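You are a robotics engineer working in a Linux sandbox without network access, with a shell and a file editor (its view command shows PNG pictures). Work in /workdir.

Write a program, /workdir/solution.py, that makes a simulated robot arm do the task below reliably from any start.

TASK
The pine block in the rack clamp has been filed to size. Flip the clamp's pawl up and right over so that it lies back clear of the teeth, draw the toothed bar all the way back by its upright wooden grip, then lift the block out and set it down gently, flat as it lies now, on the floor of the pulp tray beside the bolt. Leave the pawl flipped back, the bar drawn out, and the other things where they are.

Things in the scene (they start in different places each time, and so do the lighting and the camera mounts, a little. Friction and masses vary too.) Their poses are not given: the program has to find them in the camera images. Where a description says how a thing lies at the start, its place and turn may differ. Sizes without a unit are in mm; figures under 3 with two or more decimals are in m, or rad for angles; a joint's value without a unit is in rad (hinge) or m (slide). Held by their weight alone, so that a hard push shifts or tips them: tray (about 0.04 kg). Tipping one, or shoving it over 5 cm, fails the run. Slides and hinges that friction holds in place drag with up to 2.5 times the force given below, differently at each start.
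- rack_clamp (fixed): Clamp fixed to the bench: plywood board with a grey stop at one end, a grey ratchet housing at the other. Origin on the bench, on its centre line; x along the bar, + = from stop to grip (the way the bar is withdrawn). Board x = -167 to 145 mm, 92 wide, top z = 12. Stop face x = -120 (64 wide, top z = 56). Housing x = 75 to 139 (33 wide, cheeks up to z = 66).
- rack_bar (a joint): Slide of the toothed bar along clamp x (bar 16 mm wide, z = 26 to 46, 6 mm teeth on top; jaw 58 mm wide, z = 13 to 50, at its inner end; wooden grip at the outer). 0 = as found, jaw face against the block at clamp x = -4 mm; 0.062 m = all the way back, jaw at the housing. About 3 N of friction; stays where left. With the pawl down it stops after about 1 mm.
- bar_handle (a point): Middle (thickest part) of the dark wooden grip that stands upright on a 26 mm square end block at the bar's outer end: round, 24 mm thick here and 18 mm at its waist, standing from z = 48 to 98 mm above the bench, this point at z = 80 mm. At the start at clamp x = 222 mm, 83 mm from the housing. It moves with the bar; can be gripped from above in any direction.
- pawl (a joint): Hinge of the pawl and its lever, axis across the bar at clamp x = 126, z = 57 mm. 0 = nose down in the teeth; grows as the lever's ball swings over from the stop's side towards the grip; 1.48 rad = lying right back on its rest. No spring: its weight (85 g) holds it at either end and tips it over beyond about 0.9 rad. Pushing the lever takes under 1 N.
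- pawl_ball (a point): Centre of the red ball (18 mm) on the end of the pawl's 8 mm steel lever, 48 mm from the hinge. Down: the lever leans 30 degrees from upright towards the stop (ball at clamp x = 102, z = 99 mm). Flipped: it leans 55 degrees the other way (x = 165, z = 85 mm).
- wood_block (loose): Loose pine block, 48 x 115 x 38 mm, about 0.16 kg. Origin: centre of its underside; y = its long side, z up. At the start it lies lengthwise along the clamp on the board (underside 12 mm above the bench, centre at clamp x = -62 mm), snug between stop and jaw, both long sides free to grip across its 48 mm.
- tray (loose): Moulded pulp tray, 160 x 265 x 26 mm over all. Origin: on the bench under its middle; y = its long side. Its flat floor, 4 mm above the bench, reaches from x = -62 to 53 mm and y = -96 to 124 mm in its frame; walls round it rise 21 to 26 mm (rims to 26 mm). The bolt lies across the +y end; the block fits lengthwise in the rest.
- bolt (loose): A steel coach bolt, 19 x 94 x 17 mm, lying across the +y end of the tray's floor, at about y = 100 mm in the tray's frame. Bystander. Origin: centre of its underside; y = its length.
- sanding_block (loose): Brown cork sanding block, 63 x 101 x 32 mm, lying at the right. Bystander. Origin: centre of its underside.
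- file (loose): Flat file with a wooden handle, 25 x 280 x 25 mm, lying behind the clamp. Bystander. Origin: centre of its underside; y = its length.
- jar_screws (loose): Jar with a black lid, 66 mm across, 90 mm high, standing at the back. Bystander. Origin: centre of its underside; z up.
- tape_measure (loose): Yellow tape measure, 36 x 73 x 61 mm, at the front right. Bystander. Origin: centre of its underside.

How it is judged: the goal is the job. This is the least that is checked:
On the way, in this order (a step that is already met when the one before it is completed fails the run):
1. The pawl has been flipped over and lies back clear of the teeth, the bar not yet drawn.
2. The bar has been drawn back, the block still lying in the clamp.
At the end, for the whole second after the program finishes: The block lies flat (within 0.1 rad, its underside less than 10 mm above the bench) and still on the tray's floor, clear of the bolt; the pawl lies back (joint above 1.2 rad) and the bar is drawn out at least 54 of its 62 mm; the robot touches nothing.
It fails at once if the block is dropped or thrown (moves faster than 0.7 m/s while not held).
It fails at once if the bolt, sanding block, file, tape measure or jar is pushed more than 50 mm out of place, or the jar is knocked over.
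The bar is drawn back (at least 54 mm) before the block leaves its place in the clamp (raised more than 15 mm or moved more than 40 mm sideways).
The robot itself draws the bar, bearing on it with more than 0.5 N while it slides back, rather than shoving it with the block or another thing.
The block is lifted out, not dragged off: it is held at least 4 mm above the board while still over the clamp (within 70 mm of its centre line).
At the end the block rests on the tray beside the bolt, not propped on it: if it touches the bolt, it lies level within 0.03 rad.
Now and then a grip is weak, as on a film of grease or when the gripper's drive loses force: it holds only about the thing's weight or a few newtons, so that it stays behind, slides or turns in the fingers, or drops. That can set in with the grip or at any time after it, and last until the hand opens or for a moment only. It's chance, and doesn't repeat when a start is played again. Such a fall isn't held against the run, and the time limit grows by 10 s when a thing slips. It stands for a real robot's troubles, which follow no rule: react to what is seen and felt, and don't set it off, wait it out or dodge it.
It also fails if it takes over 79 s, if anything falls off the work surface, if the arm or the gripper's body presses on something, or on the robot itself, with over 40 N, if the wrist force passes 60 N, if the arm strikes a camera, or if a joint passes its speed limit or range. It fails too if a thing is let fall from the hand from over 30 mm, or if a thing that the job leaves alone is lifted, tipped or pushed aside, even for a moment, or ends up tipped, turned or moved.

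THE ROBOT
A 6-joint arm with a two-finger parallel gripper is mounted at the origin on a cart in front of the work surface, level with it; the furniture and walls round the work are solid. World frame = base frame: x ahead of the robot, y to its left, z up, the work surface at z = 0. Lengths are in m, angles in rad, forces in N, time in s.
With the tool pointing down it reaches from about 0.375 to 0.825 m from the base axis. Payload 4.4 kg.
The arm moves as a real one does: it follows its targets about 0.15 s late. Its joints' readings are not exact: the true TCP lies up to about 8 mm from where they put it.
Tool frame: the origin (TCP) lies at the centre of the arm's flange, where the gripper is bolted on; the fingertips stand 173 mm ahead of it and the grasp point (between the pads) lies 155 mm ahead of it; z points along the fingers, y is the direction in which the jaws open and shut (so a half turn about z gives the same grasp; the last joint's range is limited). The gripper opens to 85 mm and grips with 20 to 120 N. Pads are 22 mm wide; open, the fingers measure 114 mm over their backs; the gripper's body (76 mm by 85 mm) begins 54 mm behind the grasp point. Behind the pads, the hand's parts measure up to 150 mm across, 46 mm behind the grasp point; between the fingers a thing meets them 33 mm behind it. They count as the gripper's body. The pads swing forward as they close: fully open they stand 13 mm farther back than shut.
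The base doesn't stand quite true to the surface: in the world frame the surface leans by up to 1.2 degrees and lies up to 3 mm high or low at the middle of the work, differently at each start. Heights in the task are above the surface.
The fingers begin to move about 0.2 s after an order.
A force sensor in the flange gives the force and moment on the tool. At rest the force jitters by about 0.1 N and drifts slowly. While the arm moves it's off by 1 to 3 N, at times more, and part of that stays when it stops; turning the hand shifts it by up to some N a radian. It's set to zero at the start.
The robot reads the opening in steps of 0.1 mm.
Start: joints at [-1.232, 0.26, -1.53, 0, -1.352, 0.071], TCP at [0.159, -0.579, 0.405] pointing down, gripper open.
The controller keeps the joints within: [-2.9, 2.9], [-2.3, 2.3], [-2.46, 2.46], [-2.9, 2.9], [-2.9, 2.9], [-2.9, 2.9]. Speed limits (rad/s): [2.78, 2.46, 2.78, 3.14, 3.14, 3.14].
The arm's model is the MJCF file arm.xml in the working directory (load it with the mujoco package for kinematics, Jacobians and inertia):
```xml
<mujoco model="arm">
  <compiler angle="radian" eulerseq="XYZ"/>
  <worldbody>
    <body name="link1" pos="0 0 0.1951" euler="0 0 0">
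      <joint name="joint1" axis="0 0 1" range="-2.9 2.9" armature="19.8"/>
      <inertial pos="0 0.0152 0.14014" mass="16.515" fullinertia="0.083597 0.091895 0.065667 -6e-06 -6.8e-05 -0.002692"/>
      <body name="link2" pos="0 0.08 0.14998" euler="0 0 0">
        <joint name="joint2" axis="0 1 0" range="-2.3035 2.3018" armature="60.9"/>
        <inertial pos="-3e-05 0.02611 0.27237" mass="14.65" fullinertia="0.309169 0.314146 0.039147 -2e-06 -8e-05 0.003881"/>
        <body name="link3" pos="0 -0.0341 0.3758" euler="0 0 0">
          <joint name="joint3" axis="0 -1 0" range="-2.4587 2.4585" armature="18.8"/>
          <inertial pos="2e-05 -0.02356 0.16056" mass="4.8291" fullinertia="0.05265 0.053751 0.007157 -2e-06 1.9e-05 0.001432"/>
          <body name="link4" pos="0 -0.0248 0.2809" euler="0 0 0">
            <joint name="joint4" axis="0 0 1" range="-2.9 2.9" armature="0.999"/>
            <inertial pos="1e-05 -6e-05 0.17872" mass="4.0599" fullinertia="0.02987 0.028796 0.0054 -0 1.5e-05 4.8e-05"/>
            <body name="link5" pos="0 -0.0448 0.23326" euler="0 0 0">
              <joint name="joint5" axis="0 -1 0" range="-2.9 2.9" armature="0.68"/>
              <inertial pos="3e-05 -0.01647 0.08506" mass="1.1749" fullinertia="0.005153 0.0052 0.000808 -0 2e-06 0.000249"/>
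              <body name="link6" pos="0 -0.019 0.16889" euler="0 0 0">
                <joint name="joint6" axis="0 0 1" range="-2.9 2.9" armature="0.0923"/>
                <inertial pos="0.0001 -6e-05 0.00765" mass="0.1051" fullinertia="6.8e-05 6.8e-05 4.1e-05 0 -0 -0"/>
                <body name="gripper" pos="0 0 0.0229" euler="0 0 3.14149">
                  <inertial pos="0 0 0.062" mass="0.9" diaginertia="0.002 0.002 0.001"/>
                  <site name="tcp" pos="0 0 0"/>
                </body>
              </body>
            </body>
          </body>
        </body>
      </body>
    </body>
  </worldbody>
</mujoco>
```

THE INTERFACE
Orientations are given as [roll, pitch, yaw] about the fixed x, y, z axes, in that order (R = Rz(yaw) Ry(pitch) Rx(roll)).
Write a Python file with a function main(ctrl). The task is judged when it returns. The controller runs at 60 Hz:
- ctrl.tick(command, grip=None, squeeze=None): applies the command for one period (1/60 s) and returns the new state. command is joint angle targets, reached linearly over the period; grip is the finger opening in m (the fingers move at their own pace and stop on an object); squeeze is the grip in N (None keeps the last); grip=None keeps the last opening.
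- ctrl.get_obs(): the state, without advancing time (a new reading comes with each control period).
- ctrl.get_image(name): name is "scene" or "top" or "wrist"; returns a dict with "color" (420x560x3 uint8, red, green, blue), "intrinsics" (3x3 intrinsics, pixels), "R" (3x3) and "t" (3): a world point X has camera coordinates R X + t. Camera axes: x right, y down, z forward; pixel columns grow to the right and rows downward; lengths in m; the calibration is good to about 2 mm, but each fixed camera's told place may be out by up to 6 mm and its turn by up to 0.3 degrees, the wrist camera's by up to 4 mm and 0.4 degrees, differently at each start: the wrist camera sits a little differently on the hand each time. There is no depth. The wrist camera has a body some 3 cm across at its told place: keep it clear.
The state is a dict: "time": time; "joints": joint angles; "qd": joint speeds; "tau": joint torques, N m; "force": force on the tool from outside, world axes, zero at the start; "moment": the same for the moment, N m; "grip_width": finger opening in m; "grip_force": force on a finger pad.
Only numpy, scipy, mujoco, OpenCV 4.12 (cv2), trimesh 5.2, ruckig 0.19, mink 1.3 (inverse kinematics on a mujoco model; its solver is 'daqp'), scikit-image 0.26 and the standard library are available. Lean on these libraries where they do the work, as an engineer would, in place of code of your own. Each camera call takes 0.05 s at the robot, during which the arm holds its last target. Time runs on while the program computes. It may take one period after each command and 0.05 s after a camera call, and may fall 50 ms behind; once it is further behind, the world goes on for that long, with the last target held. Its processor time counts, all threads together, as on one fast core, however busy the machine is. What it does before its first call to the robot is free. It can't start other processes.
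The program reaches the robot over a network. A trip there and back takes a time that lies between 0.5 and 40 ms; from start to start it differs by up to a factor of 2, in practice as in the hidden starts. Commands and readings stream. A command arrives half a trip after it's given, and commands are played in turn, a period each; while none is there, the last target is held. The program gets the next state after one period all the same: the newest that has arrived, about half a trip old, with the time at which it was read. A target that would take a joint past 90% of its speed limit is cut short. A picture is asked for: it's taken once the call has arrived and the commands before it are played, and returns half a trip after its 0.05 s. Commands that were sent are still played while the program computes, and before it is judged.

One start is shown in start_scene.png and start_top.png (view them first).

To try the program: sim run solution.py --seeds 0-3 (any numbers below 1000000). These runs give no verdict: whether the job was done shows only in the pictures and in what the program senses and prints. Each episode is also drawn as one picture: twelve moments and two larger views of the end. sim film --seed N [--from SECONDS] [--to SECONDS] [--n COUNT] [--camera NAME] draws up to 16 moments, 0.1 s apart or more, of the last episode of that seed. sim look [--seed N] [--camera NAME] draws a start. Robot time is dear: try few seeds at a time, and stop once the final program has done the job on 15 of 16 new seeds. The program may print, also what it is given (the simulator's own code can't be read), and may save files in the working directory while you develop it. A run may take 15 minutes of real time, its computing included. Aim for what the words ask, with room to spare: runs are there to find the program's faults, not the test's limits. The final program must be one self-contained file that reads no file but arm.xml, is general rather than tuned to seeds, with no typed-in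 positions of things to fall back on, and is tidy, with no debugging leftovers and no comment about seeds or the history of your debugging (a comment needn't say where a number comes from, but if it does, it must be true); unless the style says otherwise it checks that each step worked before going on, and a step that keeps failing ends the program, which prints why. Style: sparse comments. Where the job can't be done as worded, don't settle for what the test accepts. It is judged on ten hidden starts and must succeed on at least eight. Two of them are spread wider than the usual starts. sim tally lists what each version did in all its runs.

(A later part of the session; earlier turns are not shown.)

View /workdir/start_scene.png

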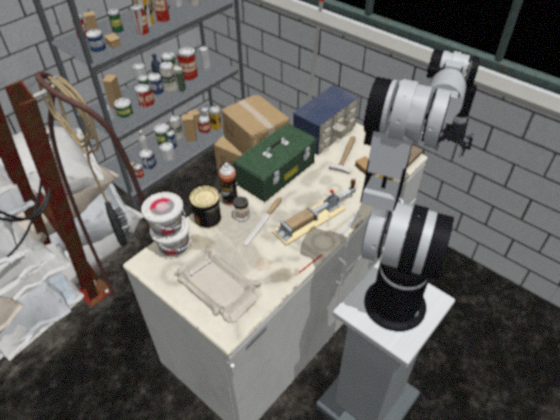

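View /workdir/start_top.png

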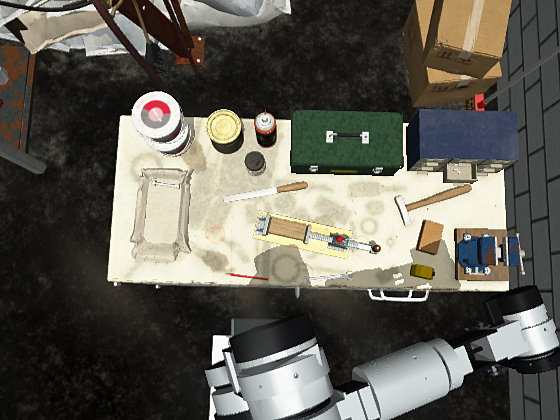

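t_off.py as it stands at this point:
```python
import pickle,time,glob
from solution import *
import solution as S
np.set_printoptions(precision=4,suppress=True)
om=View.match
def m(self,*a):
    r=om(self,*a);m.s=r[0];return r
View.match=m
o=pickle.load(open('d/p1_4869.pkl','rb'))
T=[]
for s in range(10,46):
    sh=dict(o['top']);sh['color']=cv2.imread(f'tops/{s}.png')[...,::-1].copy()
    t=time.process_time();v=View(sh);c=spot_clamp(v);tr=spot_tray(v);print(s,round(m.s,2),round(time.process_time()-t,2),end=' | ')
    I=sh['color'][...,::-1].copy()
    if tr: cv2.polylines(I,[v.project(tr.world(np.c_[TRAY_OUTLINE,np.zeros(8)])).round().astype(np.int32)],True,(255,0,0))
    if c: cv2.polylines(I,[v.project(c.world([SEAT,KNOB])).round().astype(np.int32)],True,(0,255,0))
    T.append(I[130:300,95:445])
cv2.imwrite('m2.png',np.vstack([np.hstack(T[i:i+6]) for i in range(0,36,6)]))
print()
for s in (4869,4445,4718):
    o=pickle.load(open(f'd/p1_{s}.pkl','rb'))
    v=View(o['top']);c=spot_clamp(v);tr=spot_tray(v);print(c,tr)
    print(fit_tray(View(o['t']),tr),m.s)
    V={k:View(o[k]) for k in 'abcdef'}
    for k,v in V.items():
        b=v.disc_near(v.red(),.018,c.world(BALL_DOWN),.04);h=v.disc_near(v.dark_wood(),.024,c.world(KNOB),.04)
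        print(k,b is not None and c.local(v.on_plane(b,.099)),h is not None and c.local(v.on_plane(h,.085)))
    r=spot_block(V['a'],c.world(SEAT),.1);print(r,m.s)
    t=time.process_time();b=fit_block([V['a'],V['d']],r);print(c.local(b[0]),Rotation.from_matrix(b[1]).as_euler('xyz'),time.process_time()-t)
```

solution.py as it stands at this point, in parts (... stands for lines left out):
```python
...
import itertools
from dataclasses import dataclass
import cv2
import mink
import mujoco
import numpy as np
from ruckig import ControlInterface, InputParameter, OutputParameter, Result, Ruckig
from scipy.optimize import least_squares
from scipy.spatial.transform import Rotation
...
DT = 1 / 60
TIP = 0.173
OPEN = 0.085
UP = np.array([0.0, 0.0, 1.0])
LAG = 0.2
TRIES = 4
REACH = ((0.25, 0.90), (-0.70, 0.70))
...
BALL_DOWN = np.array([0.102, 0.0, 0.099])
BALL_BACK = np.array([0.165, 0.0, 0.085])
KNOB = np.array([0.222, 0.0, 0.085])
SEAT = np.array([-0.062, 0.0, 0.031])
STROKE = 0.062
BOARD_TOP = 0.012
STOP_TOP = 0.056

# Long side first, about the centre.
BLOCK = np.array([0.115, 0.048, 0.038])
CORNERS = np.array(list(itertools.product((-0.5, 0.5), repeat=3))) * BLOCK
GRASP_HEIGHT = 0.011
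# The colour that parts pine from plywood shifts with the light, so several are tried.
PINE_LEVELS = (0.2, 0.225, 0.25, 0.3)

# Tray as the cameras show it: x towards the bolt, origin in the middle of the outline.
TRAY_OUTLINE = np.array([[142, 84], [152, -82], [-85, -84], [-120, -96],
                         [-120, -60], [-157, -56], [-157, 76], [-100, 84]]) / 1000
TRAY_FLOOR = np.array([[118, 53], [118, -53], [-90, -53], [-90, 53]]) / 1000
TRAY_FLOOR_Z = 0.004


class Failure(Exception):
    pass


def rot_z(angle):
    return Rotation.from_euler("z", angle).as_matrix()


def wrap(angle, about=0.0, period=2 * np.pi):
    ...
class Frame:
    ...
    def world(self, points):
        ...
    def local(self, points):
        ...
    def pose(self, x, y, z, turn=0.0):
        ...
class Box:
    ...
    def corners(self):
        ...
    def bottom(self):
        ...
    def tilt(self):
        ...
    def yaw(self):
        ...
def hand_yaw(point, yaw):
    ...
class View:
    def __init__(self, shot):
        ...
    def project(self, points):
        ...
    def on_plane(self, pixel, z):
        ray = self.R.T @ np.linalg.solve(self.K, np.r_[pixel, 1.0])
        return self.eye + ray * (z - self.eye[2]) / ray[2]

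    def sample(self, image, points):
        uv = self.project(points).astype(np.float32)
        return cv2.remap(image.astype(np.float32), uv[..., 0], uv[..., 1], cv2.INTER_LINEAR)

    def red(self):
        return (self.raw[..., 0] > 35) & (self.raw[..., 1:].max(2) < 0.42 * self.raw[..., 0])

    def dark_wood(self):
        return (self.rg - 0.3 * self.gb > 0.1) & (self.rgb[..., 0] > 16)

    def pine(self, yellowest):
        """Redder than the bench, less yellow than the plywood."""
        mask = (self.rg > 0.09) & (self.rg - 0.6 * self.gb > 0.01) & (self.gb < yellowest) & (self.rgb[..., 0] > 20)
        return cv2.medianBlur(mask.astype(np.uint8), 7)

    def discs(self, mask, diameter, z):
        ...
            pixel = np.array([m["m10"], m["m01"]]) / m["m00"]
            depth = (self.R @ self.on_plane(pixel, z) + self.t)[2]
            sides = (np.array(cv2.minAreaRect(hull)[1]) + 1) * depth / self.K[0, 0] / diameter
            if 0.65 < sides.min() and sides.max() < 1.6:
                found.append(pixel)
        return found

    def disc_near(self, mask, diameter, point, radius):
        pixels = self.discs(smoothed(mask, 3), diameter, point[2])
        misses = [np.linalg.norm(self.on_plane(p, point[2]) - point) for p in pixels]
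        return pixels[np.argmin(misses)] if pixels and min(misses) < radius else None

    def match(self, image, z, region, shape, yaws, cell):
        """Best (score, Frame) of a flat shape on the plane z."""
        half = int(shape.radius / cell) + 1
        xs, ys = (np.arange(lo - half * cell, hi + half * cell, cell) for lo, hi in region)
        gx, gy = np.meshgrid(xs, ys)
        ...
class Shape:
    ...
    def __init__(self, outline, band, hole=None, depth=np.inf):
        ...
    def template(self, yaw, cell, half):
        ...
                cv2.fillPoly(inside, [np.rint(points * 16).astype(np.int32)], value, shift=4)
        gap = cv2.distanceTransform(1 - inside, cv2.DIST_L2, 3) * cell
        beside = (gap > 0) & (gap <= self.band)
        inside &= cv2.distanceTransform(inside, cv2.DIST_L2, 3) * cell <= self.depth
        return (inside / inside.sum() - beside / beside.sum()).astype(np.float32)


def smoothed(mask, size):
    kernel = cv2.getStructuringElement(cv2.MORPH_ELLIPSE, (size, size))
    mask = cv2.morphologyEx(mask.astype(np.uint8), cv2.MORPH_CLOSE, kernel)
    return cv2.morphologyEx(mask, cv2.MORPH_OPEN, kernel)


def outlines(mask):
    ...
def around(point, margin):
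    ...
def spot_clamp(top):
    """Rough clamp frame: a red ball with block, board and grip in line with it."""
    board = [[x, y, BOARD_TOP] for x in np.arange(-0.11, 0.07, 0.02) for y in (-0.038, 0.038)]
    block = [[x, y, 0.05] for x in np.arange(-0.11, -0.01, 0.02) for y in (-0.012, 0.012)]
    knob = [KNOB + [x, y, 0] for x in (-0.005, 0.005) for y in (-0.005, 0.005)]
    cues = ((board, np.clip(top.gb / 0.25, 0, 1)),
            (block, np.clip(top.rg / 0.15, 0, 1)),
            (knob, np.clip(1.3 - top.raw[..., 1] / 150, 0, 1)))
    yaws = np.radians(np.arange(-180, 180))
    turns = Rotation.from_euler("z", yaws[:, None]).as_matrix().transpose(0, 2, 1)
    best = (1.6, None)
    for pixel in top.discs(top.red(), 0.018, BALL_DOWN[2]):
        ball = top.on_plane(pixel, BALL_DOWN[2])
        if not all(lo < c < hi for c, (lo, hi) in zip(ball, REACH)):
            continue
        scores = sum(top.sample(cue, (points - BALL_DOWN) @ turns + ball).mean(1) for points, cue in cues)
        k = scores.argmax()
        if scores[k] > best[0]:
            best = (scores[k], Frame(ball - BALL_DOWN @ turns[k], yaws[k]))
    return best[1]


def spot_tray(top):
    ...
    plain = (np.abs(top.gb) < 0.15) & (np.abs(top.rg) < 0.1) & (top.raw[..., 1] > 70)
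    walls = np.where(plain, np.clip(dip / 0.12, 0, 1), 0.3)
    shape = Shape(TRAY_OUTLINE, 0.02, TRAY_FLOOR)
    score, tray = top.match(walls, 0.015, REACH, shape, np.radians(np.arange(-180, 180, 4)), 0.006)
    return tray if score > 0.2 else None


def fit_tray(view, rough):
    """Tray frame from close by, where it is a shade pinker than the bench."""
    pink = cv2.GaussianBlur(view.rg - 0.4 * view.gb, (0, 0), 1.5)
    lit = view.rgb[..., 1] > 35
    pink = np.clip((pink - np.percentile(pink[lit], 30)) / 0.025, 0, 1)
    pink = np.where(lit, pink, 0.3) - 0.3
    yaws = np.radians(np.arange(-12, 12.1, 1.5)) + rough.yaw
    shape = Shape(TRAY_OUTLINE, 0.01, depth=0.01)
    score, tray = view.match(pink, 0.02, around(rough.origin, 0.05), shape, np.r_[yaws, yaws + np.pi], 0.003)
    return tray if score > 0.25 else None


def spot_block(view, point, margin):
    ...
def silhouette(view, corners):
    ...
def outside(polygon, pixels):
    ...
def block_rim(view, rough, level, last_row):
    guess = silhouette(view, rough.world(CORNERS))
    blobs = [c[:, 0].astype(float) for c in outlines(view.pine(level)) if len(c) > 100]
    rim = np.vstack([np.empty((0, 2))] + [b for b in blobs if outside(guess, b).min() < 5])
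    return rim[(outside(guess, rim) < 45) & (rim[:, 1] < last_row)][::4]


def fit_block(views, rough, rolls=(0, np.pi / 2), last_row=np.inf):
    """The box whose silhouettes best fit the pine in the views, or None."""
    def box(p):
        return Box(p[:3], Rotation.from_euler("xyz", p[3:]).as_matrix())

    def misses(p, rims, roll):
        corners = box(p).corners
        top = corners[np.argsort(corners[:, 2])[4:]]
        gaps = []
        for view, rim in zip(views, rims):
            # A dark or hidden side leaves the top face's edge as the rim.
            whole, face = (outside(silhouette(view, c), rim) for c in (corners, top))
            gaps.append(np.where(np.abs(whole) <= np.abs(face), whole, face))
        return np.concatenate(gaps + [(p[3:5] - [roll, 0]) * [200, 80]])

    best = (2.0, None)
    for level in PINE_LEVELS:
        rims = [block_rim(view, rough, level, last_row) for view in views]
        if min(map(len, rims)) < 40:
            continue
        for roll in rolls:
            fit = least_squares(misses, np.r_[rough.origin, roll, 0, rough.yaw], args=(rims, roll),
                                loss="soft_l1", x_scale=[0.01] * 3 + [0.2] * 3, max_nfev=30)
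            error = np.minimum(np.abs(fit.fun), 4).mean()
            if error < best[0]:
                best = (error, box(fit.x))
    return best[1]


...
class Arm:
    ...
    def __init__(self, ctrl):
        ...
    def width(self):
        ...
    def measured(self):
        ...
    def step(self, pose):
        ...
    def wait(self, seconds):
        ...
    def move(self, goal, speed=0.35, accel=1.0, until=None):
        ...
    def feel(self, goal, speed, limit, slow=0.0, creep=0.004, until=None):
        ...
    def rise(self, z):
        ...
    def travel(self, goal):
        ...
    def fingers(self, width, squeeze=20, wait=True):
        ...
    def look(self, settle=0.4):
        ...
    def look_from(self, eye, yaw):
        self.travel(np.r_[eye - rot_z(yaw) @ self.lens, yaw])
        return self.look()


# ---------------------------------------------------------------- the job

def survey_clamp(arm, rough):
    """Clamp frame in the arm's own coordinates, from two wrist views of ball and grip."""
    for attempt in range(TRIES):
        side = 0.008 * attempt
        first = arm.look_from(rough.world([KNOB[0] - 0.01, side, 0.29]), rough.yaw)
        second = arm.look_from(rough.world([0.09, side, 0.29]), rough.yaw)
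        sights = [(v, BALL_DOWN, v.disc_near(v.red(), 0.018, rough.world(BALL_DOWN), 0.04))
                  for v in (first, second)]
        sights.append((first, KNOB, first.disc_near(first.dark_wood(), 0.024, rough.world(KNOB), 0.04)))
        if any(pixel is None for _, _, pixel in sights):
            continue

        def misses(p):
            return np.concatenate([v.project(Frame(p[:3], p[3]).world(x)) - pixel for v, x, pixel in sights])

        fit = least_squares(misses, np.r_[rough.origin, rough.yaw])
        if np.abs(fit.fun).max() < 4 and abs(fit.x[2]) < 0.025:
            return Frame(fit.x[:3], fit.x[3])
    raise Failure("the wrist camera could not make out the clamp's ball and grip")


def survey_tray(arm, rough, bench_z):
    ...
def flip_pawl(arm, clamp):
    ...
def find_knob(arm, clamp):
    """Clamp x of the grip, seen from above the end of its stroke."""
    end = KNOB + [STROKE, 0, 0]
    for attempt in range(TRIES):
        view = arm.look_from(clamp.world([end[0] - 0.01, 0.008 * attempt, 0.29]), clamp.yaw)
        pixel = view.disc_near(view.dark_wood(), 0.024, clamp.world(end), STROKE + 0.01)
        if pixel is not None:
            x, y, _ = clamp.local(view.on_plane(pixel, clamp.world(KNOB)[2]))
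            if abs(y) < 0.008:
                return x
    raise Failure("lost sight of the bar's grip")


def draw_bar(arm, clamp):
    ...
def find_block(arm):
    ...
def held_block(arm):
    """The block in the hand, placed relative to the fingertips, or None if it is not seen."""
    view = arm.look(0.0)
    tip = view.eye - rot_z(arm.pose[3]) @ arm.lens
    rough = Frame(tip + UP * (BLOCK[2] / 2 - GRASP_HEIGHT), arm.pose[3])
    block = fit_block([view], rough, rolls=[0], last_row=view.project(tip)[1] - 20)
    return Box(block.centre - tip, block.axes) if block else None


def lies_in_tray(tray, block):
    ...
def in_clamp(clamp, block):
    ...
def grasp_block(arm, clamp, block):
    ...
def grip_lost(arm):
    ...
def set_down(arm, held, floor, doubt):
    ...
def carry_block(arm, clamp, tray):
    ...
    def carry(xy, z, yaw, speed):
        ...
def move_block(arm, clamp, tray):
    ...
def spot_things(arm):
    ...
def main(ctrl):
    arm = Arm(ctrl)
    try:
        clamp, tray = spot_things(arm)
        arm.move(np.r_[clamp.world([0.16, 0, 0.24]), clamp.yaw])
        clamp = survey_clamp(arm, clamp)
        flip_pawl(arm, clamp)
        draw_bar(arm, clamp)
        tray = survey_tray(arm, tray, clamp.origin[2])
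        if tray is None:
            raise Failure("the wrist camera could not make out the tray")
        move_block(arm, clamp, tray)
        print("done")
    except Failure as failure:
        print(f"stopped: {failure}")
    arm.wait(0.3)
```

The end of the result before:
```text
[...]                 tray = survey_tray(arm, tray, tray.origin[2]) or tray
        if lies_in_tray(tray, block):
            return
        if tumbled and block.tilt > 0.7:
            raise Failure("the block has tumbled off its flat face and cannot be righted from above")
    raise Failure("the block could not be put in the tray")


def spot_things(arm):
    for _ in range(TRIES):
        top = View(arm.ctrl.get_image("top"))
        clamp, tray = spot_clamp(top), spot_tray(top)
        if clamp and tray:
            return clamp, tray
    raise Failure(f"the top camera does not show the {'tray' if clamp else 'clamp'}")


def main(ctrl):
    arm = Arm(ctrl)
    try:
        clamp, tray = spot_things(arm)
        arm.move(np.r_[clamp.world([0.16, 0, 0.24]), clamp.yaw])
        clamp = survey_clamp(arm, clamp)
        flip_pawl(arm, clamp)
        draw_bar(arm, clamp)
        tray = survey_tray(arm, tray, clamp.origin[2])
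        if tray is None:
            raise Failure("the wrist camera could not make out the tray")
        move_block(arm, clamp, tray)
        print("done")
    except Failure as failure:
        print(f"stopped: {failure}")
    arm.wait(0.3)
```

```bash
cd /workdir; python - <<'E'
s=open('solution.py').read()
def rep(a,b):
    global s
    assert a in s,a
    s=s.replace(a,b)
rep("(0.2, 0.225, 0.25, 0.3)","(0.2, 0.22, 0.24, 0.26, 0.3)")
rep("last_row=np.inf):","last_row=np.inf, tolerance=2.0):")
rep("best = (2.0, None)","best = (tolerance, None)")
rep("last_row=view.project(tip)[1] - 20)","last_row=view.project(tip)[1] - 20, tolerance=1.0)")
rep('''        mask = (self.rg > 0.09) & (self.rg - 0.6 * self.gb > 0.01) & (self.gb < yellowest) & (self.rgb[..., 0] > 20)
        return cv2.medianBlur(mask.astype(np.uint8), 7)''','''        brown = (self.rg > 0.09) & (self.rg - 0.6 * self.gb > 0.01) & (self.rgb[..., 0] > 20)
        return cv2.medianBlur((brown & (self.gb < yellowest)).astype(np.uint8), 7)''')
rep("def smoothed(mask, size):\n    kernel = cv2.getStructuringElement(cv2.MORPH_ELLIPSE, (size, size))","def smoothed(mask):\n    kernel = cv2.getStructuringElement(cv2.MORPH_ELLIPSE, (3, 3))")
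rep("smoothed(mask, 3)","smoothed(mask)")
open('solution.py','w').write(s)
E
python t3.py | cut -c1-130 | grep -E "None|  F|^0"
for s in $(seq 46 117); do f=$(sim look --seed $s --camera top | awk '{print $2}'); cp $f tops/$s.png; done
cat > t4.py <<'E'
import pickle,glob
from solution import *
np.set_printoptions(precision=4,suppress=True)
om=View.match
def m(self,*a):
    r=om(self,*a);m.s=r[0];return r
View.match=m
o=pickle.load(open('d/p1_4869.pkl','rb'));R=[];T=[]
for s in range(46,118):
    sh=dict(o['top']);sh['color']=cv2.imread(f'tops/{s}.png')[...,::-1].copy()
    v=View(sh);c=spot_clamp(v);tr=spot_tray(v)
    I=sh['color'][...,::-1].copy()
    if tr: cv2.polylines(I,[v.project(tr.world(np.c_[TRAY_OUTLINE,np.zeros(8)])).round().astype(np.int32)],True,(255,0,0))
    if c: cv2.polylines(I,[v.project(c.world([SEAT,KNOB])).round().astype(np.int32)],True,(0,255,0))
    T.append(I[150:295,100:410])
    if not(c and tr): print('MISS',s,m.s);continue
    R.append([m.s,*c.origin[:2],c.yaw,*tr.origin[:2],wrap(tr.yaw,0,np.pi)])
print(np.min(R,0),np.max(R,0))
cv2.imwrite('m2.png',np.vstack([np.hstack(T[i:i+6]) for i in range(0,72,6)]))
for f in glob.glob('d/r_*.pkl'):
    o=pickle.load(open(f,'rb'));ev={e[0]:e for e in o['ev']};c=Frame(*ev['survey_clamp'][4]);v=View(o['ims'][ev['flip_pawl'][3]-1][2])
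    print(c.local(v.on_plane(v.disc_near(v.red(),.018,c.world(BALL_BACK),.02),c.world(BALL_BACK)[2]))-BALL_BACK)
E
python t4.py
```

View /workdir/m2.png

```text
  F 0.91 [ 0.4924 -0.053   0.0342] [-0.0004 -0.0278  1.584 ] [1.4, 1.4, 0.8, 1.4, 0.5, 1.4, 0.4, 1.4, 0.4, 1.4] 0.26 clampz 0.0082
  F 0.89 [0.4789 0.3363 0.0175] [-0.0002 -0.0269  3.0395] [0.3, 1.0, 0.3, 1.0, 0.3, 1.0, 0.3, 1.0, 0.3, 1.0] 0.25 clampz 0.0082
  F 0.91 [0.5088 0.2762 0.0229] [0.0001 0.013  0.0009] [0.3, 1.0, 0.3, 1.0, 0.3, 1.0, 0.3, 1.0, 0.3, 1.0] 0.18 clampz 0.0058
  F 0.54 [0.482  0.0811 0.0323] [ 0.0002 -0.106   1.288 ] [2.8, 2.6, 1.9, 2.0, 0.9, 1.9, 2.1, 2.2, 2.7, 2.7] 0.35 clampz 0.004
  F 0.6 [0.4819 0.0812 0.0321] [ 0.0002 -0.0998  1.287 ] [2.3, 2.4, 1.7, 1.5, 0.8, 1.3, 1.6, 2.4, 3.2, 2.8] 0.28 clampz 0.004
  F 0.93 [0.5321 0.3397 0.0304] [-0.0001  0.0085  0.1188] [2.6, 2.6, 1.6, 2.4, 0.5, 1.5, 0.5, 1.5, 0.5, 1.5] 0.26 clampz 0.004
  F 0.92 [0.4973 0.3695 0.029 ] [-0.0001  0.0362  0.1656] [2.3, 2.6, 0.5, 0.9, 0.5, 1.0, 0.5, 1.0] 0.22 clampz 0.0097
   None [1.4, 1.2, 2.1, 1.8, 1.8]
   None [1.4, 1.9, 2.3, 2.5, 2.5]
  F 0.9 [0.5715 0.3716 0.0221] [0.0001 0.019  0.1565] [1.8, 2.0, 0.8, 1.5, 0.4, 1.0, 0.4, 1.0, 0.4, 1.0] 0.21 clampz 0.0051
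  F 0.91 [0.5301 0.3658 0.022 ] [0.0001 0.0245 0.1454] [2.0, 2.4, 1.0, 1.8, 0.4, 1.1, 0.4, 1.1, 0.4, 1.1] 0.2 clampz 0.0051
  F 0.92 [0.4969 0.3103 0.0261] [-0.0004  0.0049  3.0558] [2.5, 2.4, 0.6, 1.6, 0.3, 1.4, 0.3, 1.4] 0.16 clampz -0.0023
  F 0.92 [0.4695 0.2968 0.0358] [-0.0209 -0.2491  1.8015] [2.7, 2.3, 0.7, 1.0, 0.7, 1.0, 0.7, 1.0] 0.21 clampz 0.0042
  F 0.92 [0.487  0.4048 0.0261] [0.     0.0131 3.0757] [2.7, 2.6, 2.3, 2.9, 0.4, 1.7, 0.4, 1.7, 0.4, 1.7] 0.22 clampz 0.0042
0.8682816624641418 (array([-0.0575,  0.01  ,  0.0341]), np.float64(0.046859260068955265)) [2.2, 1.9, 0.7, 1.1, 0.6, 1.0, 0.5, 1.0,
0.5889389514923096 (array([-0.0733,  0.0091,  0.0348]), np.float64(0.08063813177577535)) [2.3, 1.8, 0.8, 1.3, 1.5, 1.6, 2.2, 2.8]
0.8653433322906494 (array([-0.0694, -0.0036,  0.0297]), np.float64(0.08293795980384885)) [1.1, 1.1, 0.8, 1.0, 0.7, 1.0, 0.7, 1.0]
MISS 71 0.45959028601646423
MISS 79 0.4730089008808136
[ 0.2772  0.3975 -0.1756 -1.85    0.418   0.212  -0.2793] [ 0.5719  0.5683  0.1002 -1.3439  0.574   0.404   0.1396]
[ 0.0003 -0.0001  0.    ]
[ 0.0001 -0.0001  0.    ]
[0.0004 0.0004 0.    ]
[0.0002 0.0003 0.    ]
[ 0.0003 -0.0001  0.    ]
[-0.0001 -0.0005  0.    ]
[0.0003 0.     0.    ]
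[ 0.0002 -0.0002  0.    ]
[ 0.0002 -0.0001  0.    ]
[0.0001 0.0002 0.    ]
```

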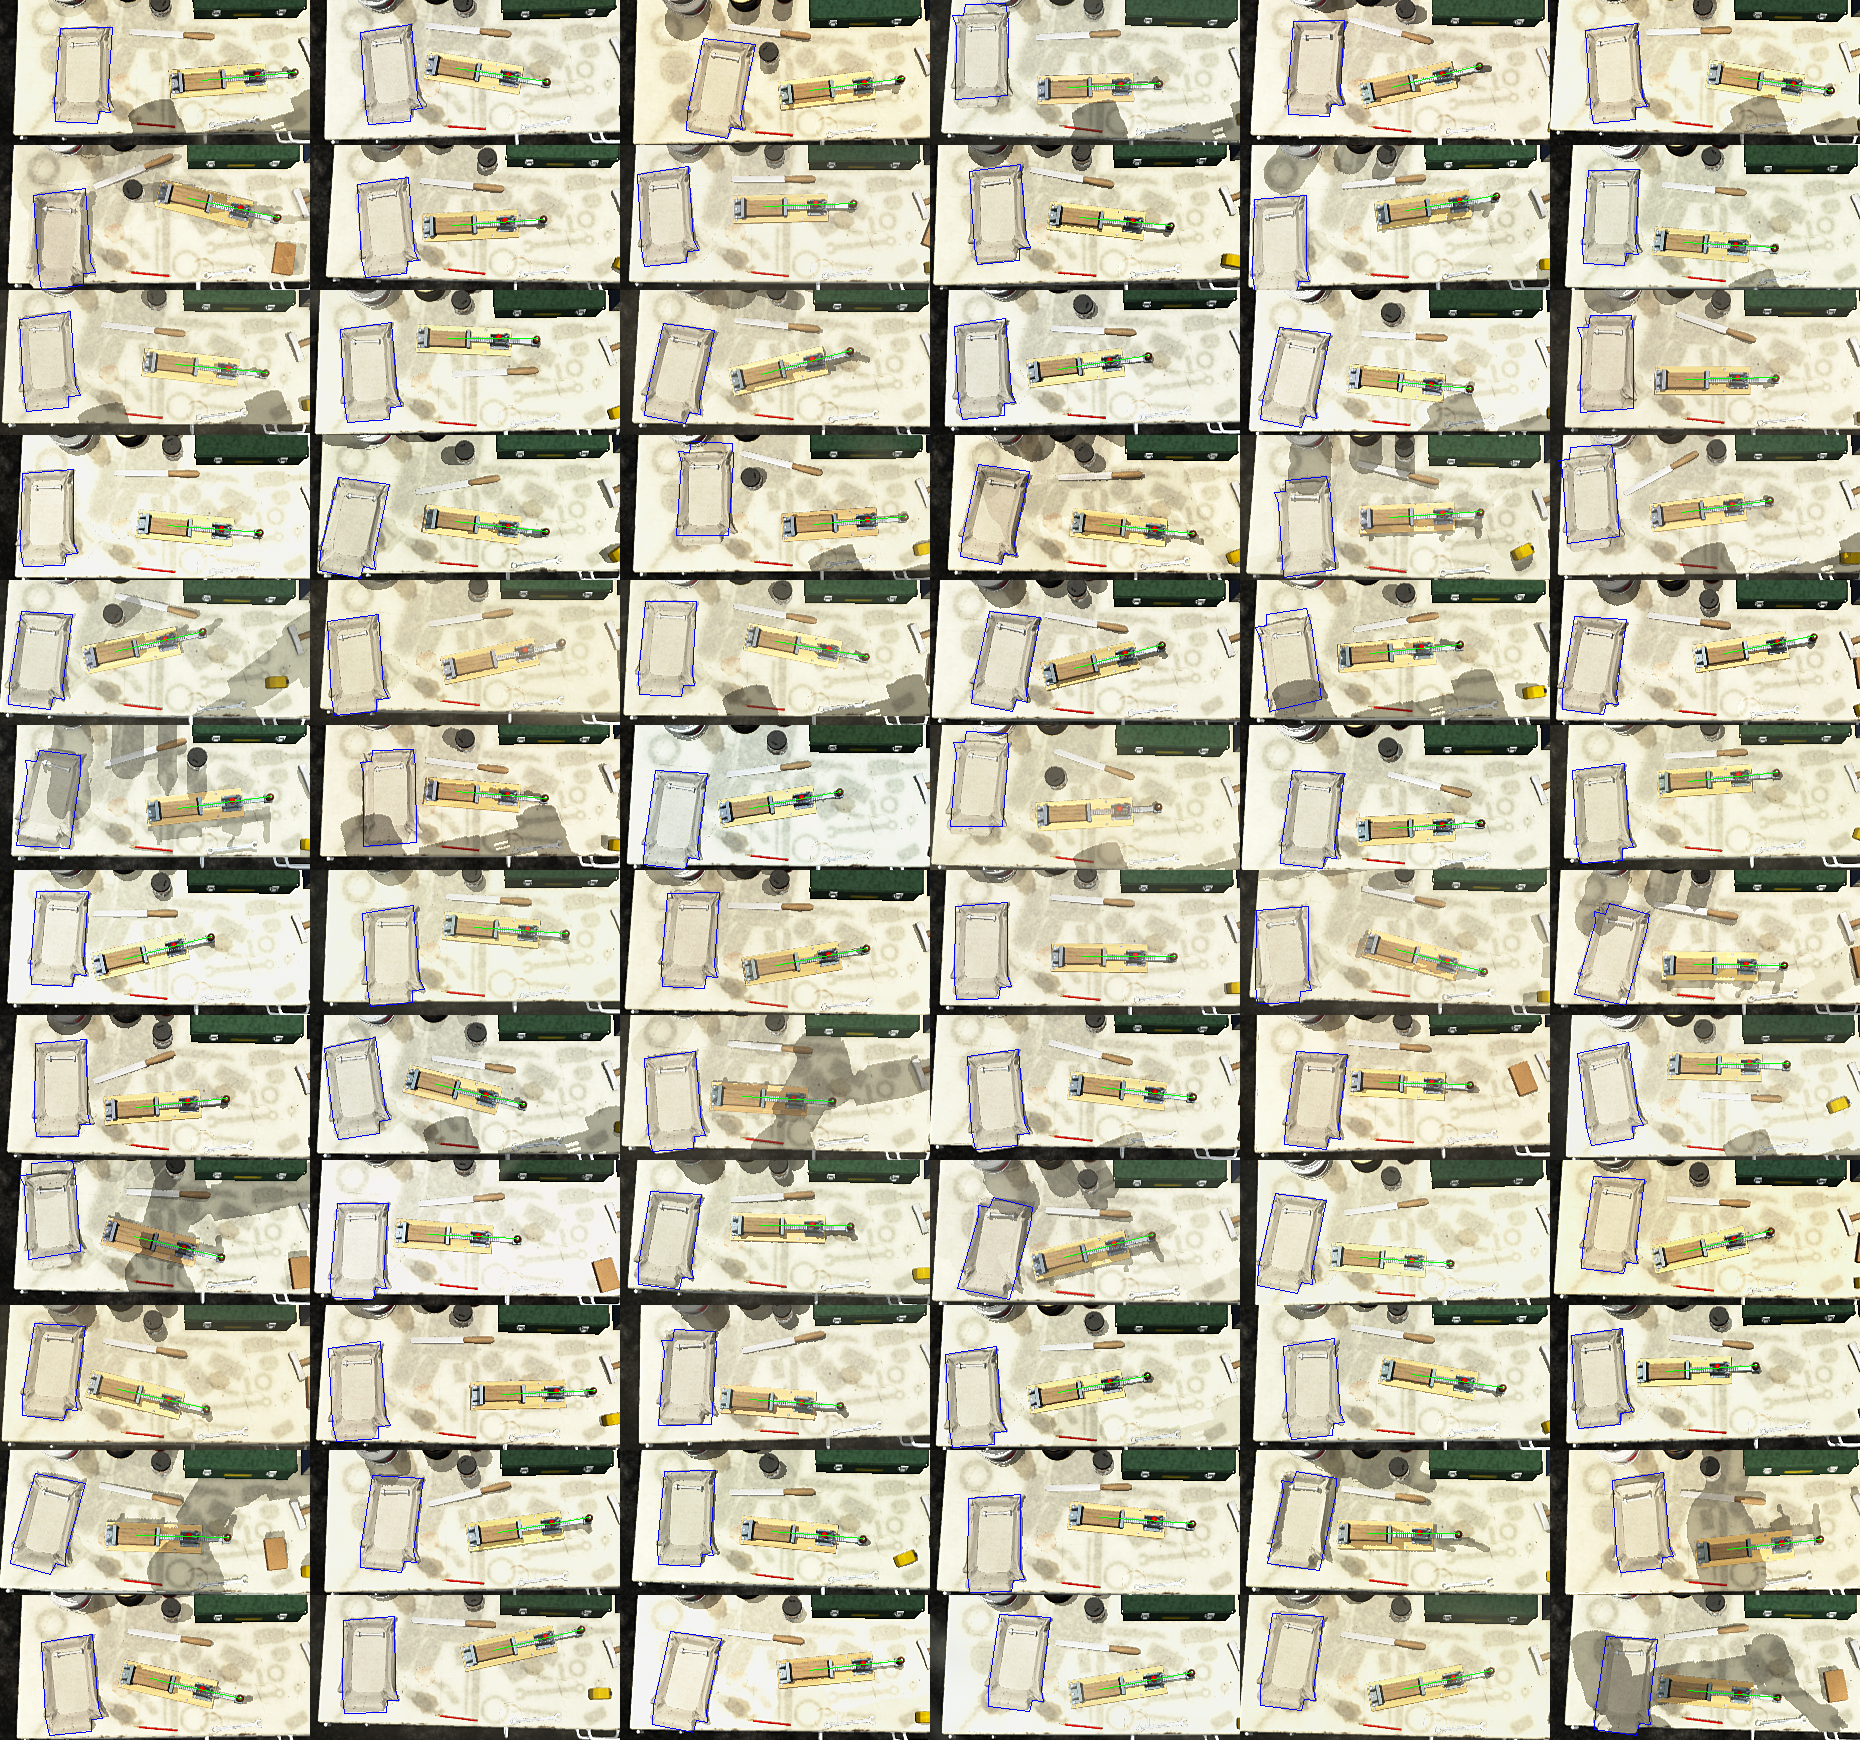

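```bash
cd /workdir; python - <<'E'
s=open('solution.py').read()
def rep(a,b):
    global s
    assert a in s,a
    s=s.replace(a,b)
rep('''    def red(self):
        return (self.raw[..., 0] > 35) & (self.raw[..., 1:].max(2) < 0.42 * self.raw[..., 0])
''','''    def reds(self):
        """Masks of red, from pure to washed out by glare."""
        red, other = self.raw[..., 0], self.raw[..., 1:].max(2)
        return [(red > 35) & (other < share * red) for share in (0.42, 0.55, 0.65, 0.75)]
''')
rep('''    def disc_near(self, mask, diameter, point, radius):
        pixels = self.discs(smoothed(mask), diameter, point[2])
        misses = [np.linalg.norm(self.on_plane(p, point[2]) - point) for p in pixels]
        return pixels[np.argmin(misses)] if pixels and min(misses) < radius else None
''','''    def disc_near(self, masks, diameter, point, radius):
        for mask in masks:
            pixels = self.discs(smoothed(mask), diameter, point[2])
            misses = [np.linalg.norm(self.on_plane(p, point[2]) - point) for p in pixels]
            if pixels and min(misses) < radius:
                return pixels[np.argmin(misses)]
        return None
''')
rep('''    def dark_wood(self):
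        return (self.rg - 0.3 * self.gb > 0.1) & (self.rgb[..., 0] > 16)''','''    def browns(self):
        return [(self.rg - 0.3 * self.gb > level) & (self.rgb[..., 0] > 16) for level in (0.1, 0.06)]''')
rep("for pixel in top.discs(top.red(), 0.018, BALL_DOWN[2]):","for pixel in [p for mask in top.reds() for p in top.discs(mask, 0.018, BALL_DOWN[2])]:")
s=s.replace(".red()",".reds()").replace(".dark_wood()",".browns()")
rep('''def fit_tray(''','''def spot_jars(top):
    """Places of the dark, jar-sized discs on the bench."""
    grey = top.rgb.max(2)
    kernel = cv2.getStructuringElement(cv2.MORPH_ELLIPSE, (13, 13))
    places = []
    for level in (50, 80, 110, 140):
        dark = cv2.morphologyEx((grey < level).astype(np.uint8), cv2.MORPH_OPEN, kernel)
        _, labels, stats, _ = cv2.connectedComponentsWithStats(dark)
        small = (stats[:, cv2.CC_STAT_AREA] < 2000)[labels] & (dark > 0)
        places += [top.on_plane(p, JAR_TOP)[:2] for p in top.discs(small, 2 * JAR_RADIUS, JAR_TOP)]
    return places


def fit_tray(''')
rep("TRAY_FLOOR_Z = 0.004\n","TRAY_FLOOR_Z = 0.004\n\nJAR_RADIUS = 0.033\nJAR_TOP = 0.090\n")
open('solution.py','w').write(s)
E
cat > t4.py <<'E'
import pickle,glob
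from solution import *
np.set_printoptions(precision=3,suppress=True)
o=pickle.load(open('d/p1_4869.pkl','rb'));R=[];T=[]
for s in range(10,118):
    sh=dict(o['top']);sh['color']=cv2.imread(f'tops/{s}.png')[...,::-1].copy()
    v=View(sh);c=spot_clamp(v);tr=spot_tray(v);J=spot_jars(v)
    if not(c and tr): print('MISS',s);continue
    R.append([*c.origin[:2],c.yaw])
    J=[j for j in J if .3<j[0]<.8 and abs(j[1])<.5]
    if not J: print('nojar',s);continue
    if np.ptp(J,axis=0).max()>.025: print('multi',s,J)
    j=np.mean(J,0);a=c.world(SEAT)[:2];b=tr.origin[:2];t=np.clip((j-a)@(b-a)/((b-a)@(b-a)),0,1);d=np.linalg.norm(a+t*(b-a)-j)
    if d<.14: print(s,'path',d.round(3),'block',(c.local(np.r_[j,0])-SEAT)[:2],'tray',tr.local(np.r_[j,0])[:2])
print(np.min(R,0),np.max(R,0))
E
python t4.py
```

```text
multi 12 [array([0.654, 0.055]), array([0.654, 0.056]), array([0.742, 0.002]), array([0.651, 0.056]), array([0.745, 0.005])]
multi 13 [array([0.715, 0.039]), array([ 0.76 , -0.007])]
multi 14 [array([0.698, 0.002]), array([0.698, 0.002]), array([ 0.321, -0.382]), array([0.698, 0.002])]
multi 15 [array([ 0.664, -0.286]), array([0.661, 0.033]), array([ 0.744, -0.005]), array([0.656, 0.032]), array([ 0.745, -0.003])]
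multi 16 [array([0.677, 0.003]), array([ 0.746, -0.006]), array([0.677, 0.003]), array([ 0.747, -0.008]), array([0.716, 0.106])]
multi 17 [array([0.707, 0.039]), array([ 0.756, -0.002]), array([0.72 , 0.255]), array([0.723, 0.11 ])]
multi 19 [array([ 0.657, -0.276]), array([0.71 , 0.018])]
multi 20 [array([0.697, 0.016]), array([0.374, 0.177]), array([0.71 , 0.019]), array([0.392, 0.01 ])]
20 path 0.074 block [-0.095  0.073] tray [ 0.103 -0.288]
multi 22 [array([0.663, 0.013]), array([0.662, 0.013]), array([ 0.725, -0.015]), array([0.658, 0.012]), array([0.715, 0.229]), array([ 0.725, -0.013])]
22 path 0.029 block [ 0.584 -0.426] tray [ 0.257 -0.269]
multi 23 [array([0.725, 0.008]), array([0.726, 0.009]), array([0.729, 0.118]), array([0.719, 0.242]), array([0.729, 0.009])]
multi 24 [array([ 0.754, -0.013]), array([ 0.674, -0.012]), array([ 0.754, -0.013]), array([ 0.669, -0.011]), array([0.728, 0.093]), array([0.721, 0.253]), array([ 0.754, -0.014])]
multi 27 [array([ 0.674, -0.368]), array([0.731, 0.03 ]), array([ 0.748, -0.339]), array([ 0.798, -0.105]), array([0.73 , 0.348])]
multi 28 [array([0.681, 0.069]), array([0.742, 0.023]), array([0.683, 0.068]), array([0.742, 0.023]), array([0.709, 0.141]), array([0.732, 0.326])]
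multi 29 [array([0.654, 0.052]), array([0.654, 0.052]), array([0.652, 0.052]), array([ 0.724, -0.006])]
multi 30 [array([ 0.665, -0.286]), array([ 0.671, -0.001]), array([ 0.776, -0.27 ]), array([ 0.671, -0.002]), array([ 0.752, -0.007]), array([0.736, 0.185])]
multi 31 [array([0.715, 0.123]), array([0.716, 0.309])]
multi 32 [array([0.677, 0.059]), array([0.677, 0.058]), array([0.737, 0.01 ]), array([0.675, 0.058]), array([0.739, 0.01 ])]
multi 34 [array([0.679, 0.015]), array([0.755, 0.007]), array([0.676, 0.016]), array([0.756, 0.015])]
multi 35 [array([ 0.667, -0.016]), array([ 0.665, -0.018]), array([ 0.751, -0.015])]
multi 37 [array([0.659, 0.018]), array([0.66 , 0.018]), array([ 0.732, -0.016]), array([0.655, 0.014]), array([0.718, 0.079]), array([0.716, 0.231]), array([ 0.733, -0.022])]
multi 38 [array([0.651, 0.036]), array([ 0.731, -0.015]), array([0.646, 0.029]), array([0.719, 0.076]), array([ 0.734, -0.024])]
multi 39 [array([0.578, 0.036]), array([0.579, 0.035]), array([0.579, 0.033]), array([ 0.754, -0.012])]
multi 40 [array([ 0.737, -0.026]), array([ 0.76, -0.28]), array([0.715, 0.22 ]), array([0.723, 0.068])]
nojar 41
multi 42 [array([ 0.635, -0.271]), array([ 0.654, -0.017]), array([ 0.726, -0.003]), array([0.694, 0.106]), array([0.702, 0.25 ])]
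multi 44 [array([ 0.66 , -0.286]), array([0.691, 0.035]), array([0.709, 0.105])]
multi 45 [array([0.655, 0.042]), array([0.656, 0.042]), array([0.726, 0.004]), array([0.726, 0.   ])]
multi 46 [array([0.705, 0.014]), array([ 0.754, -0.01 ])]
multi 47 [array([0.705, 0.035]), array([ 0.751, -0.006]), array([0.704, 0.035]), array([ 0.751, -0.008])]
multi 48 [array([0.547, 0.052]), array([ 0.65 , -0.277]), array([0.722, 0.   ]), array([ 0.755, -0.258]), array([0.548, 0.051]), array([0.723, 0.   ]), array([0.548, 0.051]), array([0.682, 0.111]), array([0.703, 0.004])]
48 path 0.013 block [ 0.568 -0.33 ] tray [ 0.245 -0.195]
multi 49 [array([ 0.713, -0.008]), array([ 0.336, -0.46 ]), array([ 0.344, -0.01 ]), array([ 0.386, -0.498])]
multi 50 [array([ 0.65 , -0.293]), array([ 0.682, -0.003]), array([0.715, 0.227])]
multi 51 [array([0.693, 0.035]), array([0.693, 0.035]), array([0.756, 0.013]), array([0.692, 0.033]), array([0.757, 0.012])]
multi 52 [array([0.574, 0.099]), array([0.575, 0.099]), array([0.737, 0.006]), array([0.575, 0.099]), array([0.71 , 0.242]), array([0.716, 0.102]), array([0.732, 0.011])]
multi 53 [array([ 0.669, -0.038]), array([ 0.669, -0.038]), array([0.717, 0.094]), array([ 0.74 , -0.018]), array([ 0.668, -0.039]), array([0.716, 0.104]), array([ 0.739, -0.016])]
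multi 55 [array([ 0.667, -0.088]), array([ 0.676, -0.369]), array([ 0.698, -0.137]), array([ 0.755, -0.337]), array([ 0.792, -0.097]), array([0.71 , 0.138]), array([0.71 , 0.142])]
multi 56 [array([0.684, 0.055]), array([0.684, 0.054]), array([0.731, 0.015])]
multi 57 [array([0.675, 0.01 ]), array([ 0.722, -0.018])]
multi 59 [array([0.704, 0.029]), array([0.702, 0.258])]
multi 60 [array([ 0.774, -0.276]), array([0.712, 0.222])]
multi 61 [array([0.665, 0.035]), array([ 0.751, -0.013]), array([0.665, 0.034]), array([0.723, 0.235]), array([ 0.753, -0.015]), array([0.661, 0.031]), array([0.734, 0.081]), array([ 0.755, -0.02 ])]
multi 62 [array([0.64 , 0.042]), array([0.639, 0.042]), array([ 0.728, -0.002]), array([0.638, 0.039]), array([ 0.729, -0.003])]
multi 65 [array([ 0.657, -0.277]), array([0.663, 0.033]), array([0.658, 0.049]), array([0.735, 0.212])]
multi 66 [array([0.582, 0.104]), array([0.581, 0.102]), array([ 0.738, -0.006]), array([0.58 , 0.098]), array([ 0.738, -0.007]), array([0.767, 0.237])]
multi 67 [array([0.657, 0.034]), array([ 0.736, -0.372]), array([ 0.763, -0.123]), array([ 0.734, -0.023])]
multi 68 [array([0.699, 0.002]), array([0.69 , 0.001]), array([0.684, 0.103]), array([0.691, 0.001])]
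multi 69 [array([ 0.666, -0.005]), array([ 0.322, -0.424]), array([ 0.664, -0.005]), array([0.731, 0.011])]
70 path 0.112 block [0.023 0.11 ] tray [ 0.158 -0.225]
multi 71 [array([ 0.696, -0.01 ]), array([ 0.755, -0.005])]
multi 72 [array([0.68, 0.01]), array([ 0.328, -0.353]), array([0.35 , 0.155]), array([0.679, 0.011]), array([0.743, 0.014])]
72 path 0.067 block [0.055 0.039] tray [ 0.065 -0.409]
multi 73 [array([ 0.65 , -0.257]), array([0.689, 0.056]), array([0.731, 0.016]), array([ 0.756, -0.242]), array([0.696, 0.253])]
multi 75 [array([ 0.644, -0.263]), array([0.721, 0.007]), array([ 0.747, -0.249]), array([0.693, 0.121]), array([0.694, 0.259]), array([0.694, 0.121])]
multi 76 [array([ 0.608, -0.099]), array([ 0.608, -0.098]), array([ 0.759, -0.011]), array([ 0.608, -0.099]), array([ 0.759, -0.011])]
multi 77 [array([0.668, 0.032]), array([0.669, 0.033]), array([0.408, 0.333]), array([0.67 , 0.046])]
77 path 0.095 block [-0.053  0.087] tray [-0.108  0.167]
multi 78 [array([0.663, 0.025]), array([0.66 , 0.025]), array([0.731, 0.001]), array([0.659, 0.025]), array([0.733, 0.003])]
multi 79 [array([0.553, 0.124]), array([0.553, 0.124]), array([0.725, 0.008])]
multi 80 [array([0.641, 0.05 ]), array([ 0.726, -0.337]), array([0.64, 0.05]), array([0.724, 0.011]), array([0.636, 0.047]), array([0.727, 0.007])]
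nojar 81
multi 82 [array([0.671, 0.012]), array([0.743, 0.002]), array([0.667, 0.01 ]), array([0.72 , 0.111]), array([0.717, 0.248]), array([0.742, 0.001])]
multi 83 [array([0.703, 0.008]), array([ 0.761, -0.017]), array([0.728, 0.228])]
multi 88 [array([0.657, 0.009]), array([ 0.728, -0.003]), array([0.702, 0.113]), array([0.702, 0.116])]
multi 89 [array([ 0.655, -0.101]), array([ 0.656, -0.005]), array([ 0.661, -0.378]), array([ 0.735, -0.348]), array([ 0.779, -0.11 ]), array([ 0.656, -0.004]), array([ 0.654, -0.003]), array([0.735, 0.005])]
multi 91 [array([ 0.701, -0.001]), array([ 0.702, -0.001]), array([0.762, 0.014])]
multi 92 [array([ 0.672, -0.286]), array([0.711, 0.235]), array([0.731, 0.081])]
multi 93 [array([ 0.645, -0.293]), array([0.667, 0.034]), array([0.666, 0.033]), array([ 0.724, -0.012])]
multi 94 [array([ 0.7  , -0.033]), array([ 0.72 , -0.026]), array([ 0.645, -0.001]), array([ 0.428, -0.03 ]), array([0.453, 0.047]), array([ 0.581, -0.085])]
multi 96 [array([0.712, 0.229]), array([0.728, 0.098]), array([0.721, 0.006])]
multi 97 [array([0.652, 0.022]), array([0.728, 0.014]), array([0.728, 0.012])]
multi 98 [array([ 0.651, -0.281]), array([0.66 , 0.043]), array([ 0.722, -0.005]), array([0.658, 0.043]), array([ 0.722, -0.005])]
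multi 99 [array([0.673, 0.048]), array([0.669, 0.048]), array([0.738, 0.014]), array([0.668, 0.048]), array([0.739, 0.014])]
99 path 0.007 block [ 0.535 -0.399] tray [ 0.205 -0.272]
multi 100 [array([0.662, 0.035]), array([0.738, 0.013]), array([0.706, 0.115]), array([0.702, 0.255])]
multi 103 [array([0.659, 0.002]), array([0.658, 0.001]), array([0.7  , 0.253]), array([0.725, 0.005]), array([0.654, 0.   ]), array([0.712, 0.098]), array([ 0.728, -0.002])]
multi 104 [array([0.727, 0.007]), array([0.704, 0.333]), array([0.72 , 0.117])]
multi 105 [array([ 0.673, -0.013]), array([ 0.747, -0.01 ]), array([ 0.672, -0.013]), array([0.715, 0.236]), array([ 0.748, -0.012]), array([ 0.667, -0.014]), array([0.725, 0.088]), array([ 0.749, -0.015])]
multi 107 [array([0.663, 0.024]), array([ 0.731, -0.006]), array([0.663, 0.023]), array([ 0.731, -0.008]), array([0.687, 0.233])]
multi 108 [array([ 0.657, -0.293]), array([0.669, 0.048]), array([ 0.747, -0.023]), array([0.727, 0.221]), array([ 0.75 , -0.031]), array([ 0.75 , -0.037])]
multi 109 [array([ 0.637, -0.285]), array([ 0.698, -0.017]), array([ 0.725, -0.365]), array([ 0.7  , -0.018])]
multi 110 [array([0.66 , 0.019]), array([0.66 , 0.019]), array([ 0.728, -0.005])]
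multi 111 [array([0.661, 0.014]), array([0.662, 0.014]), array([ 0.73 , -0.013]), array([0.664, 0.014]), array([ 0.731, -0.015])]
multi 112 [array([ 0.647, -0.302]), array([ 0.692, -0.02 ]), array([0.695, 0.222])]
multi 114 [array([ 0.674, -0.023]), array([ 0.744, -0.011]), array([ 0.674, -0.023]), array([0.719, 0.235]), array([ 0.744, -0.011])]
multi 115 [array([0.672, 0.001]), array([ 0.731, -0.011]), array([0.672, 0.001]), array([ 0.733, -0.012]), array([0.713, 0.091]), array([0.709, 0.237])]
nojar 116
multi 117 [array([ 0.689, -0.001]), array([0.69, 0.  ]), array([0.339, 0.245]), array([0.404, 0.208]), array([0.564, 0.331])]
117 path 0.106 block [-0.075  0.107] tray [ 0.107 -0.12 ]
[ 0.397 -0.586 -1.85 ] [0.981 0.101 2.723]
```

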